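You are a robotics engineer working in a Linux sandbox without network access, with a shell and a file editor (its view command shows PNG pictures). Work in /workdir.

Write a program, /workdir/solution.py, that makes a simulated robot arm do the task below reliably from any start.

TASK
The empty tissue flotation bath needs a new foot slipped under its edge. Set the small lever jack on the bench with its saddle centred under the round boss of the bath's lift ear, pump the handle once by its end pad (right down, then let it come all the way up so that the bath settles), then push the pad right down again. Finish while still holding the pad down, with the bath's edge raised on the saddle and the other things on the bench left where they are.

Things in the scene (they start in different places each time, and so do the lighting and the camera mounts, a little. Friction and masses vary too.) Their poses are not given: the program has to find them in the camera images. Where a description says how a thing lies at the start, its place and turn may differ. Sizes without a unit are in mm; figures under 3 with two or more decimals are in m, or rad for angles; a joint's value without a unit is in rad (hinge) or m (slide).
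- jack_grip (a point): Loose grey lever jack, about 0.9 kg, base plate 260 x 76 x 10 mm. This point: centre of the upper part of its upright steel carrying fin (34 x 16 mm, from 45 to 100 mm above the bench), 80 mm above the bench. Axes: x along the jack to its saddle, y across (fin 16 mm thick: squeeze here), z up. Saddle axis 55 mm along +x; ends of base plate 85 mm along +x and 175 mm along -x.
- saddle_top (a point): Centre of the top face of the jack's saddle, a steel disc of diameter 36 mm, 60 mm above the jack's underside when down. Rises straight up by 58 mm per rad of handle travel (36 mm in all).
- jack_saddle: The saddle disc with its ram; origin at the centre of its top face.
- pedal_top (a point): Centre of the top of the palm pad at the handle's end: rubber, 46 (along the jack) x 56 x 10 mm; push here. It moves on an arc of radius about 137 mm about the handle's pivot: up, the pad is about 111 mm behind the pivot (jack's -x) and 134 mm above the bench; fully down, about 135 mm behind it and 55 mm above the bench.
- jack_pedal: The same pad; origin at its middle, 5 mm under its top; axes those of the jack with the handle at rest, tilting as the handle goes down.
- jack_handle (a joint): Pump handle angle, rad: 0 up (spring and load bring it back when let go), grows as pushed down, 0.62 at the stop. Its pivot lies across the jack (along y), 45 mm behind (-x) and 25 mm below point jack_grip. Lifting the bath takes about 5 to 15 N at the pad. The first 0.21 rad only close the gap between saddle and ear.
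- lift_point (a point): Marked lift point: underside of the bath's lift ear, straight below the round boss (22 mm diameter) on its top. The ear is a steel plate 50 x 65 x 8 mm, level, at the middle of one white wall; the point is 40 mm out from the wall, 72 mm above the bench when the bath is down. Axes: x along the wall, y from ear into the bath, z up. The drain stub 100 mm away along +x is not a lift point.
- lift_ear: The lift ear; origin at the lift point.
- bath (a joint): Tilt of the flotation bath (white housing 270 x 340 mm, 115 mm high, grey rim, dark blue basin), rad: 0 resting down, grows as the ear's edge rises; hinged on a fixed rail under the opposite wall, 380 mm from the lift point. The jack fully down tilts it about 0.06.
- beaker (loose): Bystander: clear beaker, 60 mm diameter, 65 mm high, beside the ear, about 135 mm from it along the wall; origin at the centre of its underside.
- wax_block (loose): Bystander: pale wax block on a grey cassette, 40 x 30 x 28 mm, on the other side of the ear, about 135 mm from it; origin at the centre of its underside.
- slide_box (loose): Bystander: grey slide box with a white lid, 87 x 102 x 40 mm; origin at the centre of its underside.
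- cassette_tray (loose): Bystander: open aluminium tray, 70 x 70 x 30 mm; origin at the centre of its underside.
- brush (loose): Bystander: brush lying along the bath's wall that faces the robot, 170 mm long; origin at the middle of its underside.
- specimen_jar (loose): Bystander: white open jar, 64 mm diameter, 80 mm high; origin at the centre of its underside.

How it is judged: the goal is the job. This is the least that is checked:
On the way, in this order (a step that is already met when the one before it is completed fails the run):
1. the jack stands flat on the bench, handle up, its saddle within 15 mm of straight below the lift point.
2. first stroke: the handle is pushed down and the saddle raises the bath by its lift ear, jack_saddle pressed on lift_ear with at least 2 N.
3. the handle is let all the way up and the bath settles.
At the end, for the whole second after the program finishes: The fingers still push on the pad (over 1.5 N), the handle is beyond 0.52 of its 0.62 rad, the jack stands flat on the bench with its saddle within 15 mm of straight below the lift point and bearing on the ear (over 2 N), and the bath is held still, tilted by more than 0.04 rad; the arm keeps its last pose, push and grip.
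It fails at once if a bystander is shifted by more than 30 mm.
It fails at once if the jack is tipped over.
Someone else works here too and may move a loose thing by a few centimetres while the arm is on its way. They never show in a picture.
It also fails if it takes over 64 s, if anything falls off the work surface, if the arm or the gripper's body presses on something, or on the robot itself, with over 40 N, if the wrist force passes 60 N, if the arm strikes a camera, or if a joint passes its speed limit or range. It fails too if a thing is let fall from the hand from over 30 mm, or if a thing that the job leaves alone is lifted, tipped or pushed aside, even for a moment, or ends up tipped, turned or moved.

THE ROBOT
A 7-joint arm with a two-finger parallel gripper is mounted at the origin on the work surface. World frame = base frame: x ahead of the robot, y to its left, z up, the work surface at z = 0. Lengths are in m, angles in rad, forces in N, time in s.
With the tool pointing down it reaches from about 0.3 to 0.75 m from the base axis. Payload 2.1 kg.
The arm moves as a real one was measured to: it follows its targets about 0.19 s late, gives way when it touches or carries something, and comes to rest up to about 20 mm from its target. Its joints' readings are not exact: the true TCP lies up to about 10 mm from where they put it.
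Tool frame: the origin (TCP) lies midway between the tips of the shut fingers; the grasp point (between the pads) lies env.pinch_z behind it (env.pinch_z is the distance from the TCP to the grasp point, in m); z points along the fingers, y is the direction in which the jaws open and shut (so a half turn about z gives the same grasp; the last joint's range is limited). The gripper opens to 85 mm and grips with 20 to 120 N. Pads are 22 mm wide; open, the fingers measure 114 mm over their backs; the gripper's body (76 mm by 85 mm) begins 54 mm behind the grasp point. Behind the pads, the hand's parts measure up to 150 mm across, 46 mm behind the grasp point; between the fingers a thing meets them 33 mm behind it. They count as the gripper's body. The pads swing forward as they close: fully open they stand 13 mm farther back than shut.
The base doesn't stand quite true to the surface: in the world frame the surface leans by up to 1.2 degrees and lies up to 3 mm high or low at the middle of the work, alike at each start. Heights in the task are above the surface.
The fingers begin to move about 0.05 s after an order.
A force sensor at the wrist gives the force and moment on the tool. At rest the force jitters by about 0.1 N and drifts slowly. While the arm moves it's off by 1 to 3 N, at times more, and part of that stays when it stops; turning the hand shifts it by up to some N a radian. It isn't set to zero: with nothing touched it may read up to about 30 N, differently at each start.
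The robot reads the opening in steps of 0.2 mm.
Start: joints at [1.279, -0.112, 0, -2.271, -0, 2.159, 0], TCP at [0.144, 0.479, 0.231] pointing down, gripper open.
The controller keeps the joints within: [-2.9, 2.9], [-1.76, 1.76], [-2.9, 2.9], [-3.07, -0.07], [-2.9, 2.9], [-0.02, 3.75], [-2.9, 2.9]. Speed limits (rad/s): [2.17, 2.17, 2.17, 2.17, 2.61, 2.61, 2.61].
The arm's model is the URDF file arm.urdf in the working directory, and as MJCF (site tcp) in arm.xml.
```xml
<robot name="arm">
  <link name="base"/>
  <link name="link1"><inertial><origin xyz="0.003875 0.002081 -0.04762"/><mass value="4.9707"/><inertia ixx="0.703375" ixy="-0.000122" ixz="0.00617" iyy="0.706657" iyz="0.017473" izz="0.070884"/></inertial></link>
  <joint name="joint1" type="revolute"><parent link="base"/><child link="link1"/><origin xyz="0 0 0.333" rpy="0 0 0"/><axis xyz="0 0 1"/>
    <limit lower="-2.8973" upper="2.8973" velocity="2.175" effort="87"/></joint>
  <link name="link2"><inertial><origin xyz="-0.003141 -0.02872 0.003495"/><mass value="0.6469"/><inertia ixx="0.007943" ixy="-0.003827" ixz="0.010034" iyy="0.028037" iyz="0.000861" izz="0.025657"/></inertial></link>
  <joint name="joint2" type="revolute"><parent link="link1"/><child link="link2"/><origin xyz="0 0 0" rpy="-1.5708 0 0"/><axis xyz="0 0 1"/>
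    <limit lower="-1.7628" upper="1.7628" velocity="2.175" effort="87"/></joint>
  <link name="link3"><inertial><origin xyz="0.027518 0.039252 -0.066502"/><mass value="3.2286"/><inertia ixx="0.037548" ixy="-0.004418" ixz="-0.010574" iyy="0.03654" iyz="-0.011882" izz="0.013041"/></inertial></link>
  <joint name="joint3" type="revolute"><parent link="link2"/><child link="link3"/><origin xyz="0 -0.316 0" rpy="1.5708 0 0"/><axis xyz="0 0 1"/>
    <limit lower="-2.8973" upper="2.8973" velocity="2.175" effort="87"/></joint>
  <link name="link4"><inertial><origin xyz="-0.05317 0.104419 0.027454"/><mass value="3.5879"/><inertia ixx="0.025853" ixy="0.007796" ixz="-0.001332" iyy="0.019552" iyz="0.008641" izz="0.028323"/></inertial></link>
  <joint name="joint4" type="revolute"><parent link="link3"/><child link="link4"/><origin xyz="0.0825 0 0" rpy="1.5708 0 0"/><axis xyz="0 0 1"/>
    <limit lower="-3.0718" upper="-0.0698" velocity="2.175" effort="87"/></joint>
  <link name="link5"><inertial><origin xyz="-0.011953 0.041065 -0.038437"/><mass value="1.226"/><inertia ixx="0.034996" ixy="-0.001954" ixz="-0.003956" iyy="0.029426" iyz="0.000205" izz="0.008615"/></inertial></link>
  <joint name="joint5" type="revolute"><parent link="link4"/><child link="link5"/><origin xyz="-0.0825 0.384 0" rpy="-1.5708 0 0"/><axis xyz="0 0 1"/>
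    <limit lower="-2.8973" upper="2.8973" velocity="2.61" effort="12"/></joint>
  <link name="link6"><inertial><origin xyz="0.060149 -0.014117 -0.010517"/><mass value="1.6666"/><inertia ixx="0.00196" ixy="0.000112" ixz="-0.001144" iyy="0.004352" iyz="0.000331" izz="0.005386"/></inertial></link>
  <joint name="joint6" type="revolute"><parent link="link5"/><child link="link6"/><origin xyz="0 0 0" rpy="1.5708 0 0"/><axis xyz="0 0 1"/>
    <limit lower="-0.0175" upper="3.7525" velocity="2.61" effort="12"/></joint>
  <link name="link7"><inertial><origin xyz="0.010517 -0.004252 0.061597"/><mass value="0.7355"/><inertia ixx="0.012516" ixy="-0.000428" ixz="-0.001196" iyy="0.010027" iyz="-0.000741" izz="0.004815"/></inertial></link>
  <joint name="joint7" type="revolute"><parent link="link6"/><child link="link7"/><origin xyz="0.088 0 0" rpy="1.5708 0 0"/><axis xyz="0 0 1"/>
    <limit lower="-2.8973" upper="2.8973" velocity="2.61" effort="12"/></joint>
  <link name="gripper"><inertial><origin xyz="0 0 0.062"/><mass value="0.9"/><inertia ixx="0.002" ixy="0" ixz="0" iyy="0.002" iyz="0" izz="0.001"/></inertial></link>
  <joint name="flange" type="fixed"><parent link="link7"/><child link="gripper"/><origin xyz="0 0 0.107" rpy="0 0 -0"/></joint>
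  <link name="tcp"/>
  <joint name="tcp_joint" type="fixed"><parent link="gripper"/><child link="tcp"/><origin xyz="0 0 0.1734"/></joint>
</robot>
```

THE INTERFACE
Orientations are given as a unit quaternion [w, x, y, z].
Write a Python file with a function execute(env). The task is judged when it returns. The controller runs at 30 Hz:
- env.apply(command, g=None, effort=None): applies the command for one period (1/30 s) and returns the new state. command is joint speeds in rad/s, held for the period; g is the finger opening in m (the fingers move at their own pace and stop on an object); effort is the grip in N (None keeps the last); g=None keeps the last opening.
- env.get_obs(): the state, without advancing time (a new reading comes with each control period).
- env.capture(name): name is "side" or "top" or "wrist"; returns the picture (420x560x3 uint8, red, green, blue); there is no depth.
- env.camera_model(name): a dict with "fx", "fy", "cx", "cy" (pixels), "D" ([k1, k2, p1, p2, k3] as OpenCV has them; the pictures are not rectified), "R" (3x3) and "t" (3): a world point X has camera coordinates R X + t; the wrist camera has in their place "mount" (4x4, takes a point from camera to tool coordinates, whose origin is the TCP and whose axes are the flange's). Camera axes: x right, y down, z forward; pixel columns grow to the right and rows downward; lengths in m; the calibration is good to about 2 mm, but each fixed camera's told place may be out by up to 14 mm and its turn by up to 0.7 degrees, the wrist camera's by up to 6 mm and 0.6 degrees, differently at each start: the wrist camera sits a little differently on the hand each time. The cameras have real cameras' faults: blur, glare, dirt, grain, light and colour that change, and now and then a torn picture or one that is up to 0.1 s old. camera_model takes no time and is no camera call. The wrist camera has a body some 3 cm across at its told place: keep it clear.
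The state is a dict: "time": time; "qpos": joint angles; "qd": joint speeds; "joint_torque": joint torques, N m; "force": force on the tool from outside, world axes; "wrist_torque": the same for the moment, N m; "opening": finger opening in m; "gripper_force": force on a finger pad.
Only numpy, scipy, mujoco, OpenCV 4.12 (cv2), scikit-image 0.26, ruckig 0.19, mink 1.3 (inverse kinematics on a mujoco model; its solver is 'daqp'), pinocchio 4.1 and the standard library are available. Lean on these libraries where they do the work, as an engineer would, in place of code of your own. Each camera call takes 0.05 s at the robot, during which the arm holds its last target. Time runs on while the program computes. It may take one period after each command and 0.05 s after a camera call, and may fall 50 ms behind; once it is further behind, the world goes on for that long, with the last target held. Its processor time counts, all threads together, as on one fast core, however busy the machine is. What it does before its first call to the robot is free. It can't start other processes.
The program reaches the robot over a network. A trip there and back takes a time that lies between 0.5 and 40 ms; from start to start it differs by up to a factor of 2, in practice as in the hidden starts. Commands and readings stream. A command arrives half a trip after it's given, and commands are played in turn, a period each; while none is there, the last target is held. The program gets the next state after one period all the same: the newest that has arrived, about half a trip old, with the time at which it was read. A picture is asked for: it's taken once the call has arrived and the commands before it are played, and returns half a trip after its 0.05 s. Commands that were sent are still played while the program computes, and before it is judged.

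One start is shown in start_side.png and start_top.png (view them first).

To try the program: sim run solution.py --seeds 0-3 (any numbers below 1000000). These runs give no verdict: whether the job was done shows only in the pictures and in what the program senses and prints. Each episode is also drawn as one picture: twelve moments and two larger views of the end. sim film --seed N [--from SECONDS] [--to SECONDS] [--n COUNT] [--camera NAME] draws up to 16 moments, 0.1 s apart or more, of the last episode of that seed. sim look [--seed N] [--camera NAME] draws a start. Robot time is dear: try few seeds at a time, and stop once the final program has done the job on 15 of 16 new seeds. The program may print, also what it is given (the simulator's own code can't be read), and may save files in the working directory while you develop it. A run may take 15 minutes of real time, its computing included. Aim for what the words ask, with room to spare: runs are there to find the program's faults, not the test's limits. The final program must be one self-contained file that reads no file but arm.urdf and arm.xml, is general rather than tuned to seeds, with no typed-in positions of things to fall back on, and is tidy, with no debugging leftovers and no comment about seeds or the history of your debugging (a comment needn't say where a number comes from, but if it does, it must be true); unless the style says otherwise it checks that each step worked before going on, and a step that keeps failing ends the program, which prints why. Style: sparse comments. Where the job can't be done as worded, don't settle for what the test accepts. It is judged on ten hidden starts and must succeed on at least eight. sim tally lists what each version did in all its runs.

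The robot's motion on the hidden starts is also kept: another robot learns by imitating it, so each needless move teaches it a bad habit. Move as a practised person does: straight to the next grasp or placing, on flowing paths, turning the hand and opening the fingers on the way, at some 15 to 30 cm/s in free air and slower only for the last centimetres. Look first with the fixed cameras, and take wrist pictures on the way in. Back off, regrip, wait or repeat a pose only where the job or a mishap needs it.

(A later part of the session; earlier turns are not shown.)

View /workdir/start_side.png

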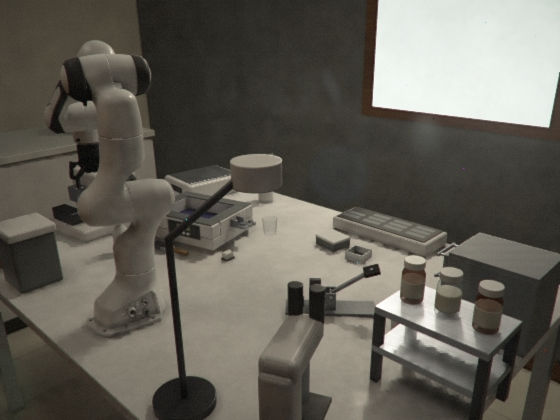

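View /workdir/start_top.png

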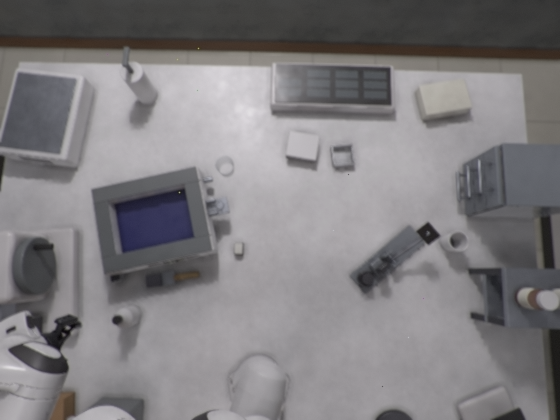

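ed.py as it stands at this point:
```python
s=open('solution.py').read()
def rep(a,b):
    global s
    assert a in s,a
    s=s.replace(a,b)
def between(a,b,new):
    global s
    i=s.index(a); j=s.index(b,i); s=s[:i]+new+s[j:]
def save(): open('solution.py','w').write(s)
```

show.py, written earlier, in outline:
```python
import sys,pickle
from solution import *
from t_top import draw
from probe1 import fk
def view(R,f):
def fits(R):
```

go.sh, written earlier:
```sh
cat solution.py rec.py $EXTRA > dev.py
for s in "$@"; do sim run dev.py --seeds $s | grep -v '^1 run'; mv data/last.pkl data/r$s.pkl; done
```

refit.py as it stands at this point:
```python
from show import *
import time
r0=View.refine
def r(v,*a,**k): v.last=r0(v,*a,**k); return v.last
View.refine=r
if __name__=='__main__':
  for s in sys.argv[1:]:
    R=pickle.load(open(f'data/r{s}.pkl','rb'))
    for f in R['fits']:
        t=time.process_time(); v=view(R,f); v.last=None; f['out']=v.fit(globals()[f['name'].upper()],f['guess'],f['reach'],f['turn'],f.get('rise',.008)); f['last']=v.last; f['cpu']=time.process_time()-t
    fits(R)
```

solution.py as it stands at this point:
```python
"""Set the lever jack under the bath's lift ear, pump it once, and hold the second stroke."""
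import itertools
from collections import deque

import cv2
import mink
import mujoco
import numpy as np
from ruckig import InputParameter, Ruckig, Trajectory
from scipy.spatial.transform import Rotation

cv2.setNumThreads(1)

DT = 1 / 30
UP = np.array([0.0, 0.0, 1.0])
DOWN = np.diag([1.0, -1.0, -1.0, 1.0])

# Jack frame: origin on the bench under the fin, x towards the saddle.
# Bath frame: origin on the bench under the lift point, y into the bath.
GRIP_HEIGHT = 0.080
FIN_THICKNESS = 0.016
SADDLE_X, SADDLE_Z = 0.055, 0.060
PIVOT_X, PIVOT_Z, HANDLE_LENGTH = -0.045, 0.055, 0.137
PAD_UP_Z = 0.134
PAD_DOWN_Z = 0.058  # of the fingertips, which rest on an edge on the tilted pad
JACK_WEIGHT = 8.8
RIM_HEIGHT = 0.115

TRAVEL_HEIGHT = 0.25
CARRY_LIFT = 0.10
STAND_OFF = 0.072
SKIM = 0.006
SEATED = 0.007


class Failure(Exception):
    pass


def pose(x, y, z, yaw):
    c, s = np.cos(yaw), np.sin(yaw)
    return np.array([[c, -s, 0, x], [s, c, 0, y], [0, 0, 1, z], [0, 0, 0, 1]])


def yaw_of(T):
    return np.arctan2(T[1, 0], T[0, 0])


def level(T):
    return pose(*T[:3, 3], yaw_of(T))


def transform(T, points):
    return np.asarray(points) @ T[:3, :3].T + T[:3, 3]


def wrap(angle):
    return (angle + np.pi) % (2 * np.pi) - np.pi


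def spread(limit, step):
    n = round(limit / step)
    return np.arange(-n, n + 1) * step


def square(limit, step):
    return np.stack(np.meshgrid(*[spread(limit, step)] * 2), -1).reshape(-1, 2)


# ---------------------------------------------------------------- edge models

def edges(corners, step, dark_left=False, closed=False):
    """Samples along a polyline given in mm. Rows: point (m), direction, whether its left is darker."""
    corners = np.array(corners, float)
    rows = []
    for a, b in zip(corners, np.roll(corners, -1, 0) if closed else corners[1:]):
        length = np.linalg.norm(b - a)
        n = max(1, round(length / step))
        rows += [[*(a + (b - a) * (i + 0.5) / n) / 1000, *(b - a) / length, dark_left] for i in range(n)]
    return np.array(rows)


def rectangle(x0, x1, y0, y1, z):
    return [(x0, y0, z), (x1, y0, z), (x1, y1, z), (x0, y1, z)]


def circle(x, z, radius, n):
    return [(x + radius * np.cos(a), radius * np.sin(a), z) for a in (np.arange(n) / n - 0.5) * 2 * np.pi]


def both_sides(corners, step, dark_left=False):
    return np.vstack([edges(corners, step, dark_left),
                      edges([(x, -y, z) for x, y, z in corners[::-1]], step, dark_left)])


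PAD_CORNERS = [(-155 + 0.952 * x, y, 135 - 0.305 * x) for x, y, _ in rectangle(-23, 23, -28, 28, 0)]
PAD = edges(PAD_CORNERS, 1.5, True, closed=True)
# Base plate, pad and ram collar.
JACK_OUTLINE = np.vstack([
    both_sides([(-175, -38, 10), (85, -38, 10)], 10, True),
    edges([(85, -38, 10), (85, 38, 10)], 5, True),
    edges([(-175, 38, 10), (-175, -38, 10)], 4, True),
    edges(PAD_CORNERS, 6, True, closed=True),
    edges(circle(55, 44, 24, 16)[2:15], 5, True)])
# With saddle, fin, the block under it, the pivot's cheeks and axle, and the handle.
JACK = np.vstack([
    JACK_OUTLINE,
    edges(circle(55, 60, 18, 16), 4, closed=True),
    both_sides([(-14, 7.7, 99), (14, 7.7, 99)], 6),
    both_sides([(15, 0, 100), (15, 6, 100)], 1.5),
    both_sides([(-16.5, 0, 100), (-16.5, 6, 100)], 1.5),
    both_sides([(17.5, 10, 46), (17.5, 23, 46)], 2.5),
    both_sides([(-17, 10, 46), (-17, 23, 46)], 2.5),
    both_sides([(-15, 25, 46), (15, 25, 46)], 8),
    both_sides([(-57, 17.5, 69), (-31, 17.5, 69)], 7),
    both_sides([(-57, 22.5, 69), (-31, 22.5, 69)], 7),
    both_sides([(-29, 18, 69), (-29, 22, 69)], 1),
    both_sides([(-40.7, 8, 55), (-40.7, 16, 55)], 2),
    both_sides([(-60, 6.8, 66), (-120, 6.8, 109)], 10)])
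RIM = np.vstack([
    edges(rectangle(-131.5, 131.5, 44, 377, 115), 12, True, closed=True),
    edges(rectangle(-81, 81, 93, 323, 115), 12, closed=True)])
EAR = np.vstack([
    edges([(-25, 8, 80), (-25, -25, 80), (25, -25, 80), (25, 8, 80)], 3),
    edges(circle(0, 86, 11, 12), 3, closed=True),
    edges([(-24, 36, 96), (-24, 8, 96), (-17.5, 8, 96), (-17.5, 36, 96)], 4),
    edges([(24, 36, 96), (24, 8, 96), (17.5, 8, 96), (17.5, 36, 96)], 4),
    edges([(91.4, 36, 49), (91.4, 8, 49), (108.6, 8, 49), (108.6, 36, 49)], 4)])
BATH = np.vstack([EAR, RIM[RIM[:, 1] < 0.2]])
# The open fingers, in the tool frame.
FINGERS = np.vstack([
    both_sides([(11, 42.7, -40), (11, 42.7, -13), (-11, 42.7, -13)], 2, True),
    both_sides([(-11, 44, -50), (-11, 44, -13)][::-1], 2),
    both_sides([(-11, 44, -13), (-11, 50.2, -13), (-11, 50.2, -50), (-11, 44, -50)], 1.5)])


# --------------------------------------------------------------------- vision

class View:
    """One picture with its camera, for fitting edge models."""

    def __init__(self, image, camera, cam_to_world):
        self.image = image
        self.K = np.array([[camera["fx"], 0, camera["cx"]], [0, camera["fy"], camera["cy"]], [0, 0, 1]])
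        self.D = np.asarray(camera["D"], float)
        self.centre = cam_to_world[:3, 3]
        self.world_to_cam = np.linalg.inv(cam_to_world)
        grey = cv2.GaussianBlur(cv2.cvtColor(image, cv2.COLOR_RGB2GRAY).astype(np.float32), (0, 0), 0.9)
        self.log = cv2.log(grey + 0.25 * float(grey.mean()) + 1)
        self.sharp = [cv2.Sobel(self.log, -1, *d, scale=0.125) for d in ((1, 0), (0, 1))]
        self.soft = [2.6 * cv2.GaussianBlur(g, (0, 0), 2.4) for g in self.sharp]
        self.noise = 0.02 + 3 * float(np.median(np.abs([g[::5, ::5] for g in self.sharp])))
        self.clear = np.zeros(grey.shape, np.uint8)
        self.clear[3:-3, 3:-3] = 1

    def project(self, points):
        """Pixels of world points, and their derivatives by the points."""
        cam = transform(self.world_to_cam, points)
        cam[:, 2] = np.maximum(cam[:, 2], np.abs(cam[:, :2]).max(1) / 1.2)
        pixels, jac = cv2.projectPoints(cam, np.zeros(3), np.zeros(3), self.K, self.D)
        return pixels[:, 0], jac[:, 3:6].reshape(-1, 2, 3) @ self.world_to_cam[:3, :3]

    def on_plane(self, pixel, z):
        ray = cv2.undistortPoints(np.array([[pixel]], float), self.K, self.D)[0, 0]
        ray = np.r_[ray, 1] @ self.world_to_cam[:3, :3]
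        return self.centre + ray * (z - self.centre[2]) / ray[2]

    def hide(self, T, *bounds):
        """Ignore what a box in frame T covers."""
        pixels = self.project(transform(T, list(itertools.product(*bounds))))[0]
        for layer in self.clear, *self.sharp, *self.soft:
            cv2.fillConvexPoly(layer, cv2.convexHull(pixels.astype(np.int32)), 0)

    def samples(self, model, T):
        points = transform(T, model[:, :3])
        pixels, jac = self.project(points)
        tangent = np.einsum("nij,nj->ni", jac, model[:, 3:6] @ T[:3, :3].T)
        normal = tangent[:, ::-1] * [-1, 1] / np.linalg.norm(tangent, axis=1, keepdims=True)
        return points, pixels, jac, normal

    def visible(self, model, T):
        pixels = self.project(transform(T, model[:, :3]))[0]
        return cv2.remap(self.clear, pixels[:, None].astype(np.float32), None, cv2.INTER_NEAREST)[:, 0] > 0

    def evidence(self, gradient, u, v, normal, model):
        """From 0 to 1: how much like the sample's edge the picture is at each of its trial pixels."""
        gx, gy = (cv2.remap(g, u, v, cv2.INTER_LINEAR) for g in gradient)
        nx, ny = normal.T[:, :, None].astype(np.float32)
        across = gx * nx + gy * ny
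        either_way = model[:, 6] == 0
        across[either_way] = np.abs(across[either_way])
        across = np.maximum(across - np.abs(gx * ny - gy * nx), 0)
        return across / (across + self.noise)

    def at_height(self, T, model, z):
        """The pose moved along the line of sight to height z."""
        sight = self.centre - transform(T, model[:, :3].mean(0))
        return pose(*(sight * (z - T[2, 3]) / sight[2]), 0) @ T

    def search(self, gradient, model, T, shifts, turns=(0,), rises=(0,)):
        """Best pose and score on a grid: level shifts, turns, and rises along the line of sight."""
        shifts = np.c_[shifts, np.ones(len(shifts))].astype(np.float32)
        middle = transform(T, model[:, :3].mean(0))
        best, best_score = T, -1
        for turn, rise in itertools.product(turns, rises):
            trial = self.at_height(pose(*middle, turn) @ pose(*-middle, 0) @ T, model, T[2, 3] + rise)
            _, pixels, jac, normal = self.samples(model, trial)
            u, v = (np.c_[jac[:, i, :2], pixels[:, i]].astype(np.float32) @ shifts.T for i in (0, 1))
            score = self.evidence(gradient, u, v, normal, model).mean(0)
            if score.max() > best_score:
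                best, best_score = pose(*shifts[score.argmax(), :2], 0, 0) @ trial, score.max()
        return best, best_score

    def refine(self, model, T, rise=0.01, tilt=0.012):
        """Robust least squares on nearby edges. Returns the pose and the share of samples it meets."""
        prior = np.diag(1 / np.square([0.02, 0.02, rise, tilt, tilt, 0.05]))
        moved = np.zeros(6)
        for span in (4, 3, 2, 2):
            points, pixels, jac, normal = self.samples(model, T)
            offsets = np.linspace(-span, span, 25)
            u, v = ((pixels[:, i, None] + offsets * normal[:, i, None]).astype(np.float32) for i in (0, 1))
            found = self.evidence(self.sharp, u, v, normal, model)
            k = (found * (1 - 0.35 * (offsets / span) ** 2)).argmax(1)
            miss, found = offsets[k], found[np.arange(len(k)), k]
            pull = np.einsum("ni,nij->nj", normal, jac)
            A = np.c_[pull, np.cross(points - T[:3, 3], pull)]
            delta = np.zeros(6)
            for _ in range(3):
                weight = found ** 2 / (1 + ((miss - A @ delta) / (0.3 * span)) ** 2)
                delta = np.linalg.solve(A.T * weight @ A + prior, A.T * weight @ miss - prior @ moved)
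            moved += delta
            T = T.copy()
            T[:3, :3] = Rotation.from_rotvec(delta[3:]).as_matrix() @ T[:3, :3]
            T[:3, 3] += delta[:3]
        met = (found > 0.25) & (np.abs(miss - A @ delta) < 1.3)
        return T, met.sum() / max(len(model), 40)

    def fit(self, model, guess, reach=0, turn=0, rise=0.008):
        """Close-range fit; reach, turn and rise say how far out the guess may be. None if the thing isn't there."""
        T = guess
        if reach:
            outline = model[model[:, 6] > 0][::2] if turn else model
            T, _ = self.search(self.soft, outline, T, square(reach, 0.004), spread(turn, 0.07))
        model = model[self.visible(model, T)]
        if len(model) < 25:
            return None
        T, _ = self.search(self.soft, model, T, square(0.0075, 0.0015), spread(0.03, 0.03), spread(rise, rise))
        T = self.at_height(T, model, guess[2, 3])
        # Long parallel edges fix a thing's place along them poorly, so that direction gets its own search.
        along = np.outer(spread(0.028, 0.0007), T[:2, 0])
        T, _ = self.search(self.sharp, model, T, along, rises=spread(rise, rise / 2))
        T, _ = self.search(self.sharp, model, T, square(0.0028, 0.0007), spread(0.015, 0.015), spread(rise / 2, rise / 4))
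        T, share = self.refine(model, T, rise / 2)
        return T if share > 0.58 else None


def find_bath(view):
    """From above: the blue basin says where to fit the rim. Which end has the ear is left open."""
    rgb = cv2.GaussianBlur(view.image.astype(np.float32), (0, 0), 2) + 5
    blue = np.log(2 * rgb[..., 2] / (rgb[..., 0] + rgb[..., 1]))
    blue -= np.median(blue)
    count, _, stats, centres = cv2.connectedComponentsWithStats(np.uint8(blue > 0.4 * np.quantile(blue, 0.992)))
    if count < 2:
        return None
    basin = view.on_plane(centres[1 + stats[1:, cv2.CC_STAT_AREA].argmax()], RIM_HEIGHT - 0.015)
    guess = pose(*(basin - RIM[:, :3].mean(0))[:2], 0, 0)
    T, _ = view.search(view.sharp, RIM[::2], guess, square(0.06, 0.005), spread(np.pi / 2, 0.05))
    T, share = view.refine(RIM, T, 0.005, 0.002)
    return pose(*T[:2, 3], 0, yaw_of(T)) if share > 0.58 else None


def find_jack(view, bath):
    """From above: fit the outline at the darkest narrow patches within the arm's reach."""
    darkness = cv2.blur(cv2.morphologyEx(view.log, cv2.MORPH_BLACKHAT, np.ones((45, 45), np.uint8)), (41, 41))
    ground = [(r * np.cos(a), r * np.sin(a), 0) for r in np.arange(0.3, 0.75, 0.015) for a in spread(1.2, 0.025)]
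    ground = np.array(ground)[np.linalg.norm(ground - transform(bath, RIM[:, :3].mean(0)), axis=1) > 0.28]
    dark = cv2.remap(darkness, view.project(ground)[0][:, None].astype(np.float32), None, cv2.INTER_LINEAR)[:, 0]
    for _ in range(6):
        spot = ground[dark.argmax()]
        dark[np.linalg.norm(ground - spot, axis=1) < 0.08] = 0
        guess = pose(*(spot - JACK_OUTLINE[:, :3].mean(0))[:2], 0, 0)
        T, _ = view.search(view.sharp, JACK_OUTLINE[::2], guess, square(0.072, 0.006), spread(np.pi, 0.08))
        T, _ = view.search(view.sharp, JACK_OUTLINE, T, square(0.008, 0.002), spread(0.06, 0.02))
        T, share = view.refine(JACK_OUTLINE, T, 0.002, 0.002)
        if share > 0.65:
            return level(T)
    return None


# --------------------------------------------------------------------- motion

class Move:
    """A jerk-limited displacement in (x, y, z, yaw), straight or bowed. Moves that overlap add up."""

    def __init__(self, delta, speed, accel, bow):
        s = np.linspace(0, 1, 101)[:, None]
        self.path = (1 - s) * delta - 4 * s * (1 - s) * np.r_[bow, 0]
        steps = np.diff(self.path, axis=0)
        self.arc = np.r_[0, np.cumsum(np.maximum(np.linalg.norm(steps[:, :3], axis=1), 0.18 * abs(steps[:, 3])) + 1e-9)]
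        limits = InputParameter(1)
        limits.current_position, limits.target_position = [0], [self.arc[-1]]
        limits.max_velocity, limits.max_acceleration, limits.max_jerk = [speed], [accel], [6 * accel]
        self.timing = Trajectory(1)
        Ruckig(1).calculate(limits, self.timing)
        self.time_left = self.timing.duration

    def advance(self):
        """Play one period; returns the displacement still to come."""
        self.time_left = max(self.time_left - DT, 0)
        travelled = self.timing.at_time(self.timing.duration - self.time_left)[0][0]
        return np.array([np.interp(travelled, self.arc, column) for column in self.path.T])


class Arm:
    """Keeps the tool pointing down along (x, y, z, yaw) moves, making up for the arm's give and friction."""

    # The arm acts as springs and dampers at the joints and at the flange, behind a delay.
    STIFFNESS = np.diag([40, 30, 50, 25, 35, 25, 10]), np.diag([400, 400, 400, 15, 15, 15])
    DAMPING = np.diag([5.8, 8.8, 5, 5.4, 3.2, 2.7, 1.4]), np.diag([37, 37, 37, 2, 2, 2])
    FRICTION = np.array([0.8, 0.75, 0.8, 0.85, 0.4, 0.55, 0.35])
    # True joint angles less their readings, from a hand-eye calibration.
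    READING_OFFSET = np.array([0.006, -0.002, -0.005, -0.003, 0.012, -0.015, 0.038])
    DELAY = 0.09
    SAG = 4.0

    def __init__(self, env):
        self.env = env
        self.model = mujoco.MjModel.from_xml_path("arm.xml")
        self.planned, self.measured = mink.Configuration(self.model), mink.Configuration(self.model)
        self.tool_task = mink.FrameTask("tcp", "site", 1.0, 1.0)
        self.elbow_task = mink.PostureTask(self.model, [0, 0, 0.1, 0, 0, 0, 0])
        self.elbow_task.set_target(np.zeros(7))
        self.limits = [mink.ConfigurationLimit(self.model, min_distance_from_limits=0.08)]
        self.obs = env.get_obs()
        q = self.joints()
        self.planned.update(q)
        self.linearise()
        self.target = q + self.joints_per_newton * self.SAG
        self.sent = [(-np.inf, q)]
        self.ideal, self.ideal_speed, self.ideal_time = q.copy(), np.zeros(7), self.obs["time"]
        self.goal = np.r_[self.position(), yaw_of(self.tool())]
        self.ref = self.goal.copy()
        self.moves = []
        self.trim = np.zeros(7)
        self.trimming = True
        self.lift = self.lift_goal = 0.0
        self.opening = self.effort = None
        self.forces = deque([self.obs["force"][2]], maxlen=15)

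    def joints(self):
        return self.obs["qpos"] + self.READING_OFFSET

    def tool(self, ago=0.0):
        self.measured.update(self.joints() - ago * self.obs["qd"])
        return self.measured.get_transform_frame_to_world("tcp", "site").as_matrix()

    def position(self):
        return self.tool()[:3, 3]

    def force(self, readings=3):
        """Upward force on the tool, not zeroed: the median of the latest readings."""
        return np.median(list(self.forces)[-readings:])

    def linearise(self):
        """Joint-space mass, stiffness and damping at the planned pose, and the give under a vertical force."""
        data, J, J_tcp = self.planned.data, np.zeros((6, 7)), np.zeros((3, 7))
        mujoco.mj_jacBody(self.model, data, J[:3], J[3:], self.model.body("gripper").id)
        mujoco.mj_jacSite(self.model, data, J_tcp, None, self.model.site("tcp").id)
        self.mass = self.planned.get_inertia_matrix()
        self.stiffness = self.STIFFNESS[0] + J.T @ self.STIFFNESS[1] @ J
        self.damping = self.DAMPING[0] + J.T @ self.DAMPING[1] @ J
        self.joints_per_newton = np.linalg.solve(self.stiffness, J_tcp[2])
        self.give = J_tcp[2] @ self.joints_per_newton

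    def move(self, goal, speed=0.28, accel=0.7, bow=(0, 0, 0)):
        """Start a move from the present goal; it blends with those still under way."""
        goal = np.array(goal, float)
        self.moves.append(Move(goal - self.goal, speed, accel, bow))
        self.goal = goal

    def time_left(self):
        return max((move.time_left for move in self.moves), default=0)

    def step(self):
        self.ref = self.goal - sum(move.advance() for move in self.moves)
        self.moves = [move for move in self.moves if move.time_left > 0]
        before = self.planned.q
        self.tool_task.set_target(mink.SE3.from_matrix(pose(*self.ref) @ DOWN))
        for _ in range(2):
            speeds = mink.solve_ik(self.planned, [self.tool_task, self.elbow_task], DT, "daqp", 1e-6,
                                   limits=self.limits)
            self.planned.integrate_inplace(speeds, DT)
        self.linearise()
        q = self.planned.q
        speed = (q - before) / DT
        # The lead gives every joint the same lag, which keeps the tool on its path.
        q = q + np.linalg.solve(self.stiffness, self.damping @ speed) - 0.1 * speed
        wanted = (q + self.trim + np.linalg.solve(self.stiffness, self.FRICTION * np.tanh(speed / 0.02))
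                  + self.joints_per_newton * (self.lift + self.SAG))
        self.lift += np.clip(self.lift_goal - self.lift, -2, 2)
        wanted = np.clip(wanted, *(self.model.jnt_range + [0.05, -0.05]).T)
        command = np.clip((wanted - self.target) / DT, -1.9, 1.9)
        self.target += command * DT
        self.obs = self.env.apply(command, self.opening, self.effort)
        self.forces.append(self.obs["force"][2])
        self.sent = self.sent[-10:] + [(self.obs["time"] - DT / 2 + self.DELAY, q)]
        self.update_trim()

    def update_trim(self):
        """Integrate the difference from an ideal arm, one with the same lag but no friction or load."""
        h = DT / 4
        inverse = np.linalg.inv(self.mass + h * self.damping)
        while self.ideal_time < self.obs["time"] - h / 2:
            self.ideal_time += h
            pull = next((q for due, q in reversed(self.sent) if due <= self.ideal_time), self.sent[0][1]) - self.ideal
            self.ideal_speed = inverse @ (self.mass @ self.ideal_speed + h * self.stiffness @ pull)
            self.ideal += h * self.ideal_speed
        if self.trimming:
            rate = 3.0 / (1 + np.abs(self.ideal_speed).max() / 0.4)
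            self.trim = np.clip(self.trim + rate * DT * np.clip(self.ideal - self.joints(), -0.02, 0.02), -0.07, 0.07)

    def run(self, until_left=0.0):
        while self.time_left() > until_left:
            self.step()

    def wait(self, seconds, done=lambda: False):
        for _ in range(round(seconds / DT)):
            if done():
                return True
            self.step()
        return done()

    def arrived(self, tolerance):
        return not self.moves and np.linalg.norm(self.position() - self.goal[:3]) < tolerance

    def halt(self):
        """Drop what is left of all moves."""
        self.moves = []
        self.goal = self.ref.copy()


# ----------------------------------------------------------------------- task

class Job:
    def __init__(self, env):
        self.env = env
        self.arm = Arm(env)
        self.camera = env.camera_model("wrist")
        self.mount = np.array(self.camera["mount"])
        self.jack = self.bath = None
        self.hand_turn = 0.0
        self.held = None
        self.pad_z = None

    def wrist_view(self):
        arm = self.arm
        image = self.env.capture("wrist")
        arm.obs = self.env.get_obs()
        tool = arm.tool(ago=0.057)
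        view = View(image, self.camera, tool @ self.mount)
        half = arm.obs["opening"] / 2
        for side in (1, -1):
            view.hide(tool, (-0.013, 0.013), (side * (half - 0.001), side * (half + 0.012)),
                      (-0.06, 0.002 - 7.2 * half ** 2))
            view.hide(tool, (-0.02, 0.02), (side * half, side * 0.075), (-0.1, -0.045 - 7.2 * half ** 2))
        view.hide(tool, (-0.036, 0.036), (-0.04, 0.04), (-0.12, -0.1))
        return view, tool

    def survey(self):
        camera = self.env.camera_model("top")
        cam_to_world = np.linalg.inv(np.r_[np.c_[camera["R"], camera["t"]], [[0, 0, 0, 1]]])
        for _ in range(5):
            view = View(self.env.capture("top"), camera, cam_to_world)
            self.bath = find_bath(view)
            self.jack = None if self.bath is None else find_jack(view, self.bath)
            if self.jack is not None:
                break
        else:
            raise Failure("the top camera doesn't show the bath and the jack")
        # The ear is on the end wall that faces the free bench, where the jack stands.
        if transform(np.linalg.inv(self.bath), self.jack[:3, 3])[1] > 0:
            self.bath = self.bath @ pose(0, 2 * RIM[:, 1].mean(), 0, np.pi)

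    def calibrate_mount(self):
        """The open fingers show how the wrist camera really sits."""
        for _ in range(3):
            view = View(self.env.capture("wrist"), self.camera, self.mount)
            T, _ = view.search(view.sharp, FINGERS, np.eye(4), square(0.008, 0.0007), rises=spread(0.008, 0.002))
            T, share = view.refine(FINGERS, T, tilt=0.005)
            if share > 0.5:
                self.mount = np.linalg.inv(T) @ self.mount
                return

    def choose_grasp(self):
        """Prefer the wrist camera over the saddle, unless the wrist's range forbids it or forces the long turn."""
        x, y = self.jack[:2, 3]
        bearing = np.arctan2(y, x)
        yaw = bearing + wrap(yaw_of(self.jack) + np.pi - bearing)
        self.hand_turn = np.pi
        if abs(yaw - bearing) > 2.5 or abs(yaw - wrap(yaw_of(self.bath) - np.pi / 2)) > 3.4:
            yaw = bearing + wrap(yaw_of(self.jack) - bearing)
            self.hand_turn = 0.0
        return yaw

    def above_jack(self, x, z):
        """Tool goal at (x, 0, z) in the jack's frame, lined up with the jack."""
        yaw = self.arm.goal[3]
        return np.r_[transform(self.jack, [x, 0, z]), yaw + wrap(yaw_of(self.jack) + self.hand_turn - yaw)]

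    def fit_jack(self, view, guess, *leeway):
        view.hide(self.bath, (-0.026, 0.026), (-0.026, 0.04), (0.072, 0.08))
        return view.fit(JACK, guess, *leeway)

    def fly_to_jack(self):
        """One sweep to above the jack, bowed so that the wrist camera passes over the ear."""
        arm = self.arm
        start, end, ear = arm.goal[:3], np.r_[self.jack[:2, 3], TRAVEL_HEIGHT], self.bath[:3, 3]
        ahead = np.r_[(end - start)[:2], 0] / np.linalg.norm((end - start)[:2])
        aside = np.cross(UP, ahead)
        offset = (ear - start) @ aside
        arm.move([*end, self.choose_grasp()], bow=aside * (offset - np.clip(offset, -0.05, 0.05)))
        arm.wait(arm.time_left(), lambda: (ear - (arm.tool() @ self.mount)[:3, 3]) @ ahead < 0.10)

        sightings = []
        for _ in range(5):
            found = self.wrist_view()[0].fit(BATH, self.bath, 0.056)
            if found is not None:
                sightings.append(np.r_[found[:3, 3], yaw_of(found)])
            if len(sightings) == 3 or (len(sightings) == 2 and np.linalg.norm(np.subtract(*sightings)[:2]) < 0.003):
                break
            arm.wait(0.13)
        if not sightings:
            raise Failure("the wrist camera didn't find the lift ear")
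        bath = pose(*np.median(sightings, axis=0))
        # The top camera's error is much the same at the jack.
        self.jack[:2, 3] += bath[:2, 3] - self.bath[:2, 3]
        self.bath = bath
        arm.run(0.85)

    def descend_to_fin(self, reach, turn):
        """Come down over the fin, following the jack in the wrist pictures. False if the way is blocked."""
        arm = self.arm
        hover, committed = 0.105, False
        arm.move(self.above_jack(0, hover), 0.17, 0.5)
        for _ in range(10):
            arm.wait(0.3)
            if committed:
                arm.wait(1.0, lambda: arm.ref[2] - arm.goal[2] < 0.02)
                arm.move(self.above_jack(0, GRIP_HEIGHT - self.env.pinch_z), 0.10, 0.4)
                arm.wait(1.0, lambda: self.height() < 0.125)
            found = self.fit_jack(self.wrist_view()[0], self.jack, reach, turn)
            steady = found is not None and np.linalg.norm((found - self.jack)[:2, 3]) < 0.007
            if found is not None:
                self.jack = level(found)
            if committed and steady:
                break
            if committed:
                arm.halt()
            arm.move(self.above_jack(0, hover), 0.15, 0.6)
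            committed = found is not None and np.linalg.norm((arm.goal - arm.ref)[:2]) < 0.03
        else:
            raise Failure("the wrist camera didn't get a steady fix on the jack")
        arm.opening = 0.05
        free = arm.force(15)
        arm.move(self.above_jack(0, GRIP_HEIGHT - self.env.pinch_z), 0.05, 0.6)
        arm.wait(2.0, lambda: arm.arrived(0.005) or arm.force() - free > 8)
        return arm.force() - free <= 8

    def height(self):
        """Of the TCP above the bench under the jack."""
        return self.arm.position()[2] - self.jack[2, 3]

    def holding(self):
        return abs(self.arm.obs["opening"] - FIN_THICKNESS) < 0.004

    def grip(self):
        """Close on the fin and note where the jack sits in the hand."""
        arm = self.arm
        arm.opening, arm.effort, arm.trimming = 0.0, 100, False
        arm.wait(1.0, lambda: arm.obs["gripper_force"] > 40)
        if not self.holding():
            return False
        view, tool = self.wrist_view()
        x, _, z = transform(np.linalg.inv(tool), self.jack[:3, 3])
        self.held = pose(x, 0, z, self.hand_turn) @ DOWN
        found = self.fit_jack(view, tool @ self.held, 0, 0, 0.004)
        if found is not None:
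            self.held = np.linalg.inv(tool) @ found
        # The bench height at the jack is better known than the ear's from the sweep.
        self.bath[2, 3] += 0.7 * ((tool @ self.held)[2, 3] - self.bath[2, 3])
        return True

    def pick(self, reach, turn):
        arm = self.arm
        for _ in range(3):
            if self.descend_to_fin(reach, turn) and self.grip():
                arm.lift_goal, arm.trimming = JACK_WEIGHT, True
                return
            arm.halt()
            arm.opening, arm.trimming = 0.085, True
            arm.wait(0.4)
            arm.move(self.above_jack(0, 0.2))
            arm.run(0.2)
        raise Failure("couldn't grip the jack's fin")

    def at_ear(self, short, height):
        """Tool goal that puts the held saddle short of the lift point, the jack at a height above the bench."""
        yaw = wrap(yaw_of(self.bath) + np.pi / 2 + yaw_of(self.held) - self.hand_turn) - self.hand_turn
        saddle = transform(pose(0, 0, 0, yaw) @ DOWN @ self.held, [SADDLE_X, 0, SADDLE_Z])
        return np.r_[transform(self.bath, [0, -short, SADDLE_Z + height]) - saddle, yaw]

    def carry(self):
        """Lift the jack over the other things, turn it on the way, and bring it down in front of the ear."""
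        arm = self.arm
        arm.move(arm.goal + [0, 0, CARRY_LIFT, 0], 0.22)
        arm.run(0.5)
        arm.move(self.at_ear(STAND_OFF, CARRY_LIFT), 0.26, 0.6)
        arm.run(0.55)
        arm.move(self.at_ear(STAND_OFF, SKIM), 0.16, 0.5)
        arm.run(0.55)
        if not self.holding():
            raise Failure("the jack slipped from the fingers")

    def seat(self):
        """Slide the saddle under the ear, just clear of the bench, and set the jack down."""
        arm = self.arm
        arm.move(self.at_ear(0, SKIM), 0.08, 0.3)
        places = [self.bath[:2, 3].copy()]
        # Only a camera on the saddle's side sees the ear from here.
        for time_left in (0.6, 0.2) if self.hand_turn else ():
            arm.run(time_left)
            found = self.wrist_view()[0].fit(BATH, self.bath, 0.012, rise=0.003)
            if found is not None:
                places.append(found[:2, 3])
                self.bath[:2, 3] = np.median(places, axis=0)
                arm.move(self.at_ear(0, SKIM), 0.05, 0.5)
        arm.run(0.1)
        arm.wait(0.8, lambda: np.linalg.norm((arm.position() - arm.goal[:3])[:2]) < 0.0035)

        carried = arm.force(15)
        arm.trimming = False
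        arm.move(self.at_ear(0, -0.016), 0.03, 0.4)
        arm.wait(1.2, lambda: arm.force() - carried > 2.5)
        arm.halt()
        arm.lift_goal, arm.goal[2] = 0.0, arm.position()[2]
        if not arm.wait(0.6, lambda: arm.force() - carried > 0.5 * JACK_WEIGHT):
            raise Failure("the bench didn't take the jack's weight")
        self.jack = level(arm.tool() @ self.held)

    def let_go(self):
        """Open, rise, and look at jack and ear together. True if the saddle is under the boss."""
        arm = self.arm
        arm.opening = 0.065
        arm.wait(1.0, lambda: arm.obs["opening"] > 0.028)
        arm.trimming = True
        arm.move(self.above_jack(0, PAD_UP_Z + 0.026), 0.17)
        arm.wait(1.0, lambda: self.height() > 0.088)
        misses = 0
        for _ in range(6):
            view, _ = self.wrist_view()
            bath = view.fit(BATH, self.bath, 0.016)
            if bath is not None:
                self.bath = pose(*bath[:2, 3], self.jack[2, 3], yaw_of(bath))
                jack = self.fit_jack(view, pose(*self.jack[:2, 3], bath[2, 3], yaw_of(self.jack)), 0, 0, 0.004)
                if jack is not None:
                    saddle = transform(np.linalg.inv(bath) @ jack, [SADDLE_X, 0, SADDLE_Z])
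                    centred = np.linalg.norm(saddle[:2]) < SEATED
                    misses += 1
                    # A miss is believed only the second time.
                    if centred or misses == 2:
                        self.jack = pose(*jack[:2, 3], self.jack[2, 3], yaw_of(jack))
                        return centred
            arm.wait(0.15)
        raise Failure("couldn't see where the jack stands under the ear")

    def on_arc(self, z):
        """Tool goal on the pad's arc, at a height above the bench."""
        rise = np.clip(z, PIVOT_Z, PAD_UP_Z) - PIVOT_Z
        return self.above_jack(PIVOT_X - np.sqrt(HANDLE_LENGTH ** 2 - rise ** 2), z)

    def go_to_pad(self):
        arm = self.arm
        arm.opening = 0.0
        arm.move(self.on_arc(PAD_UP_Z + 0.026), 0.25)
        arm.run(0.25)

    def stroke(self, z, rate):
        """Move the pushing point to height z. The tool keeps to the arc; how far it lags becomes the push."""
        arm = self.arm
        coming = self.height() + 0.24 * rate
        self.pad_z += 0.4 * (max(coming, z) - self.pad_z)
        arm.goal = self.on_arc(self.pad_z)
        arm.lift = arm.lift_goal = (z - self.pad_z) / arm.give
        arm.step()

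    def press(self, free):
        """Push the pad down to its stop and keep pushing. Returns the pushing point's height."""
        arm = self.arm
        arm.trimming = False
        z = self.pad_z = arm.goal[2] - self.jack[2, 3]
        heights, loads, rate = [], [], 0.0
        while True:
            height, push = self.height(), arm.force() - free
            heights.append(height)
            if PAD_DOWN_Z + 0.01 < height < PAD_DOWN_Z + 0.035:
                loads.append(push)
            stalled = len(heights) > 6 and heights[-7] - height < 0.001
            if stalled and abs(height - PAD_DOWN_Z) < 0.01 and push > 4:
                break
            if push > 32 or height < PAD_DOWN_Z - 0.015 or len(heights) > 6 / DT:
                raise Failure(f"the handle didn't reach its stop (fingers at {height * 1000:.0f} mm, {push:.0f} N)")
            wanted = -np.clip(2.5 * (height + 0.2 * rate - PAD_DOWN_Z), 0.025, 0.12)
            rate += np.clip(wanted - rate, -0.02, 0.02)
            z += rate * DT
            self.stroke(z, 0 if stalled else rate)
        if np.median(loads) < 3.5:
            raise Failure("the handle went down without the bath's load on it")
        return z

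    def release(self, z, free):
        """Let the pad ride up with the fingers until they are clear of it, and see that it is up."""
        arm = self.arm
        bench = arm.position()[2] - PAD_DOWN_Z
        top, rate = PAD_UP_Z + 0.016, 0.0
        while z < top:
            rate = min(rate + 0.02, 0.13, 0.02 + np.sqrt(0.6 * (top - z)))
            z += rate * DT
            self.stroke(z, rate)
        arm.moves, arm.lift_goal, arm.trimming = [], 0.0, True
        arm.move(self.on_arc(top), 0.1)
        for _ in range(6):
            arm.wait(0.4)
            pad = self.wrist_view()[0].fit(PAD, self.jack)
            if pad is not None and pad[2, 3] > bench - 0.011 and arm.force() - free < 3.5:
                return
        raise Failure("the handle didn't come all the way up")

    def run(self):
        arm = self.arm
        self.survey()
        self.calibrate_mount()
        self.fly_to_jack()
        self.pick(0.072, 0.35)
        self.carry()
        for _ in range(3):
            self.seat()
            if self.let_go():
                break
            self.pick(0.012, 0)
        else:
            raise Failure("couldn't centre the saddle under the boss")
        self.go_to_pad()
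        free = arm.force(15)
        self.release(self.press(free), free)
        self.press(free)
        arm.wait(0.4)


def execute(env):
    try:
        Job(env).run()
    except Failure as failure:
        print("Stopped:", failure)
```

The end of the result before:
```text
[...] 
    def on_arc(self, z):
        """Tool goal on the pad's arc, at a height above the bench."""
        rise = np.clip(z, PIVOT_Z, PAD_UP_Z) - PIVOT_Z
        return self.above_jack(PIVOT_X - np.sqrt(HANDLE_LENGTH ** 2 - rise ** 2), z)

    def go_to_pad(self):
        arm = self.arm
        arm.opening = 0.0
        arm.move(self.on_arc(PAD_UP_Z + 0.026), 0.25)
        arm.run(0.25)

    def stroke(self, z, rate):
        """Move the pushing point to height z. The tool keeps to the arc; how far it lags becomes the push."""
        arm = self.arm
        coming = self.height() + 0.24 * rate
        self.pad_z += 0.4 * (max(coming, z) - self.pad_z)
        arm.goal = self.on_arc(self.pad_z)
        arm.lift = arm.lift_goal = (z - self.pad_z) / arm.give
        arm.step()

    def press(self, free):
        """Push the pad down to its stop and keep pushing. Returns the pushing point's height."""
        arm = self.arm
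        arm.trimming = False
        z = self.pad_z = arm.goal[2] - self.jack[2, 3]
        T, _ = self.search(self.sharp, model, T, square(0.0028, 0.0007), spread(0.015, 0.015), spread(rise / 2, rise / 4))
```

```bash
cd /workdir; python - <<'E'
from ed import *
rep("""        if transform(np.linalg.inv(self.bath), self.jack[:3, 3])[1] > 0:
            self.bath = self.bath @ pose(0, 2 * RIM[:, 1].mean(), 0, np.pi)
""","""        middle = RIM[:, 1].mean()
        if transform(np.linalg.inv(self.bath), self.jack[:3, 3])[1] > middle:
            self.bath = self.bath @ pose(0, 2 * middle, 0, np.pi)
""")
rep("""        T, _ = self.search(self.sharp, model, T, square(0.0028, 0.0007), spread(0.015, 0.015), spread(rise / 2, rise / 4))
""","""        T, _ = self.search(self.sharp, model, T, square(0.0028, 0.0007), spread(0.015, 0.015),
                           spread(rise / 2, rise / 4))
""")
rep("""        if not arm.wait(0.6, lambda: arm.force() - carried > 0.5 * JACK_WEIGHT):
            raise Failure("the bench didn't take the jack's weight")
""","""        arm.move(arm.goal - [0, 0, 0.014, 0], 0.015, 0.4)
        if not arm.wait(1.4, lambda: arm.force() - carried > 0.65 * JACK_WEIGHT):
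            raise Failure("the bench didn't take the jack's weight")
        arm.halt()
""")
between("        sightings = []\n        for _ in range(5)","        bath = pose(*np.median",'''        sightings = self.sight_ear()
        if not sightings:
            # Go back for pictures without motion blur.
            arm.run(0.5)
            over_jack = arm.goal
            arm.move([*transform(self.bath, [0, -0.05, TRAVEL_HEIGHT]), yaw_of(self.bath) - np.pi / 2])
            arm.wait(arm.time_left() + 0.2)
            sightings = self.sight_ear()
            if not sightings:
                raise Failure("the wrist camera didn't find the lift ear")
            arm.move(over_jack)
''')
rep("    def fly_to_jack",'''    def sight_ear(self):
        """Bath poses from a few wrist pictures: two that agree, or three, so that a stale one is outvoted."""
        sightings = []
        for _ in range(5):
            found = self.wrist_view()[0].fit(BATH, self.bath, 0.056)
            if found is not None:
                sightings.append(np.r_[found[:3, 3], yaw_of(found)])
            if len(sightings) == 3 or (len(sightings) == 2 and np.linalg.norm(np.subtract(*sightings)[:2]) < 0.003):
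                break
            self.arm.wait(0.13)
        return sightings

    def fly_to_jack''')
between("        misses = 0\n","    def on_arc",'''        missed = False
        for _ in range(5):
            view, _ = self.wrist_view()
            seen = view.fit(BATH, self.bath, 0.016)
            bath = self.bath if seen is None else seen
            self.bath = pose(*bath[:2, 3], self.jack[2, 3], yaw_of(bath))
            jack = self.fit_jack(view, pose(*self.jack[:2, 3], bath[2, 3], yaw_of(self.jack)), 0, 0, 0.004)
            if jack is not None:
                saddle = transform(np.linalg.inv(bath) @ jack, [SADDLE_X, 0, SADDLE_Z])
                centred = np.linalg.norm(saddle[:2]) < SEATED
                # A miss is believed only the second time.
                if centred or missed:
                    self.jack = pose(*jack[:2, 3], self.jack[2, 3], yaw_of(jack))
                    return centred
                missed = True
            arm.wait(0.15)
        raise Failure("couldn't see where the jack stands under the ear")

''')
save()
E
cat > summ.py <<'E'
from show import *
for s in sys.argv[1:]:
    R=pickle.load(open(f'data/r{s}.pkl','rb')); S=R['steps']; t=np.array([x[0]['time'] for x in S]); jz=R['final'][0]
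    W=np.array([fk(x[0]['qpos']+Arm.READING_OFFSET)[:3,3] for x in S]); P=transform(np.linalg.inv(jz),W)*1e3; F=np.array([x[0]['force'] for x in S])
    print(s,' '.join('%s:%s%s'%(f['phase'][:2]+f['name'][0],'%.2f'%f['last'][1] if f['last'] else '-','' if f['out'] is not None else '!') for f in R['fits']))
    E={n:np.searchsorted(t,tt) for tt,n in R['ev']}
    if 'release' not in E: continue
    F=F-np.median(F[E['press']-4:E['press']],0); i=E['press']
    fly=np.median([f['out'][:3,3] for f in R['fits'] if f['phase']=='fly_to_jack' and f['out'] is not None],0); pad=[f for f in R['fits'] if f['name']=='pad'][-1]['out']
    print('   fly-final',(fly-R['final'][1][:3,3])*1e3,'slide z',P[E['seat']+22:E['seat']+40,2].mean().round(1)-P[E['let_go'],2].round(1),'Fseat',np.abs(F[E['seat']:E['let_go']]+[0,0,9]).max(0),'stop',P[E['release']],P[-1],'load %.1f'%np.median(F[i:,2][(P[i:,2]>68)&(P[i:,2]<93)]),'Fend',R['end'][-1]['force']-(S[-1][0]['force']-F[-1]),'pad %.1f'%((pad[2,3]-W[E['release'],2]+.058)*1e3),'dyaw %.1f'%np.degrees(wrap(yaw_of(pad)-yaw_of(jz))))
E
bash go.sh 4 6 11 15 16 17 | grep -v drawn; python summ.py 4 6 11 15 16 17; python show.py 16 >/dev/null
```

View /workdir/pics/b.png

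```text
seed 4: ran (21.03 s, 0.06 s of it while the program computed)
  peaks (forces smoothed over 0.04 s; joint_speed as a share of its limit): {'wrist_N': 18.97, 'joint_speed': 0.7}
  printed:
    A survey@0.0 calibr@0.0 fly_to@0.0 descen@3.5 grip@5.6 carry@6.0 seat@8.8 let_go@11.0 go_to_@11.9 press@12.8 releas@14.8 press@16.3 mis [array([-1.2, -0.6,  0. ])]
seed 6: ran (21.82 s, 0.12 s of it while the program computed)
  peaks (forces smoothed over 0.04 s; joint_speed as a share of its limit): {'wrist_N': 14.51, 'joint_speed': 0.68}
  printed:
    A survey@0.0 calibr@0.0 fly_to@0.0 descen@3.7 grip@5.9 carry@6.3 seat@9.3 let_go@11.4 go_to_@12.3 press@13.2 releas@15.3 press@16.9 mis [array([ 4.1, -1. ,  0. ])]
seed 11: ran (19.67 s, 0.07 s of it while the program computed)
  peaks (forces smoothed over 0.04 s; joint_speed as a share of its limit): {'wrist_N': 15.5, 'joint_speed': 0.4}
  printed:
    A survey@0.0 calibr@0.0 fly_to@0.0 descen@3.1 grip@5.2 carry@5.6 seat@7.3 let_go@9.4 go_to_@10.3 press@11.2 releas@13.3 press@14.8 mis [array([ 4.8, -1.2,  0. ])]
seed 15: ran (21.55 s, 0.09 s of it while the program computed)
  peaks (forces smoothed over 0.04 s; joint_speed as a share of its limit): {'wrist_N': 16.89, 'joint_speed': 0.72}
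  printed:
    A survey@0.0 calibr@0.0 fly_to@0.0 descen@3.7 grip@5.8 carry@6.2 seat@9.2 let_go@11.4 go_to_@12.3 press@13.2 releas@15.2 press@16.8 mis [array([ 0.4, -1.4,  0. ])]
seed 16: stopped at 10.47 s: the force at the wrist passed 60 N (10.47 s, 0.07 s of it while the program computed)
  peaks (forces smoothed over 0.04 s; joint_speed as a share of its limit): {'wrist_N': 60.09, 'joint_speed': 0.71}; upsets: ['jack was moved 20 mm at 4.0 s']
seed 17: ran (19.97 s, 0.05 s of it while the program computed)
  peaks (forces smoothed over 0.04 s; joint_speed as a share of its limit): {'wrist_N': 17.67, 'joint_speed': 0.67}
  printed:
    A survey@0.0 calibr@0.0 fly_to@0.0 descen@3.0 grip@5.2 carry@5.6 seat@7.5 let_go@9.6 go_to_@10.5 press@11.4 releas@13.5 press@15.1 mis [array([0.5, 1.2, 0. ])]
4 flb:0.83 flb:0.89 dej:0.84 dej:0.91 dej:0.91 grj:0.87 seb:0.97 seb:0.86 leb:0.87 lej:0.82 rep:1.00
   fly-final [ 0.  -2.8  2.8] slide z 5.900000000000006 Fseat [1.9 2.3 6.8] stop [-181.7    2.3   58.2] [-180.2    1.9   58.3] load 9.7 Fend [-4.4  0.3 18.8] pad -4.1 dyaw -0.2
6 flb:0.81 flb:0.78 dej:0.79 dej:0.85 dej:0.83 grj:0.81 seb:0.94 seb:0.80 leb:0.86 lej:0.85 rep:1.00
   fly-final [ 3.  -2.1  1.3] slide z 3.0 Fseat [1.9 1.7 5.6] stop [-182.5    0.3   57.6] [-179.     0.3   58. ] load 8.6 Fend [-2.7  0.4 14.7] pad -3.8 dyaw 0.1
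11 flb:0.85 flb:0.92 flb:0.94 dej:0.79 dej:0.83 dej:0.92 grj:0.84 seb:0.81 seb:0.80 leb:0.92 lej:0.73 rep:1.00
   fly-final [-0.7  0.2  1.1] slide z 5.799999999999997 Fseat [ 2.4  2.  12.6] stop [-180.     0.9   58.2] [-178.9   -0.2   58.2] load 8.3 Fend [-3.   0.9 15.1] pad -4.6 dyaw 0.6
15 flb:0.69 flb:0.83 dej:0.79 dej:0.87 dej:0.89 grj:0.86 seb:1.00 seb:0.87 leb:0.86 lej:0.89 rep:1.00
   fly-final [ 2.9 -2.8 -0.6] slide z 4.299999999999997 Fseat [ 4.   2.1 15. ] stop [-179.8    1.2   58.5] [-178.7    1.4   58.5] load 9.4 Fend [-3.1  0.9 16.6] pad -4.3 dyaw 0.4
mv: cannot stat 'data/last.pkl': No such file or directory
Traceback (most recent call last):
  File "/workdir/summ.py", line 3, in <module>
    R=pickle.load(open(f'data/r{s}.pkl','rb')); S=R['steps']; t=np.array([x[0]['time'] for x in S]); jz=R['final'][0]
                  ~~~~^^^^^^^^^^^^^^^^^^^^^^^
FileNotFoundError: [Errno 2] No such file or directory: 'data/r16.pkl'
Traceback (most recent call last):
  File "/workdir/show.py", line 26, in <module>
    R=pickle.load(open(f'data/r{sys.argv[1]}.pkl','rb')); fits(R)
                  ~~~~^^^^^^^^^^^^^^^^^^^^^^^^^^^^^^^^^
FileNotFoundError: [Errno 2] No such file or directory: 'data/r16.pkl'
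```

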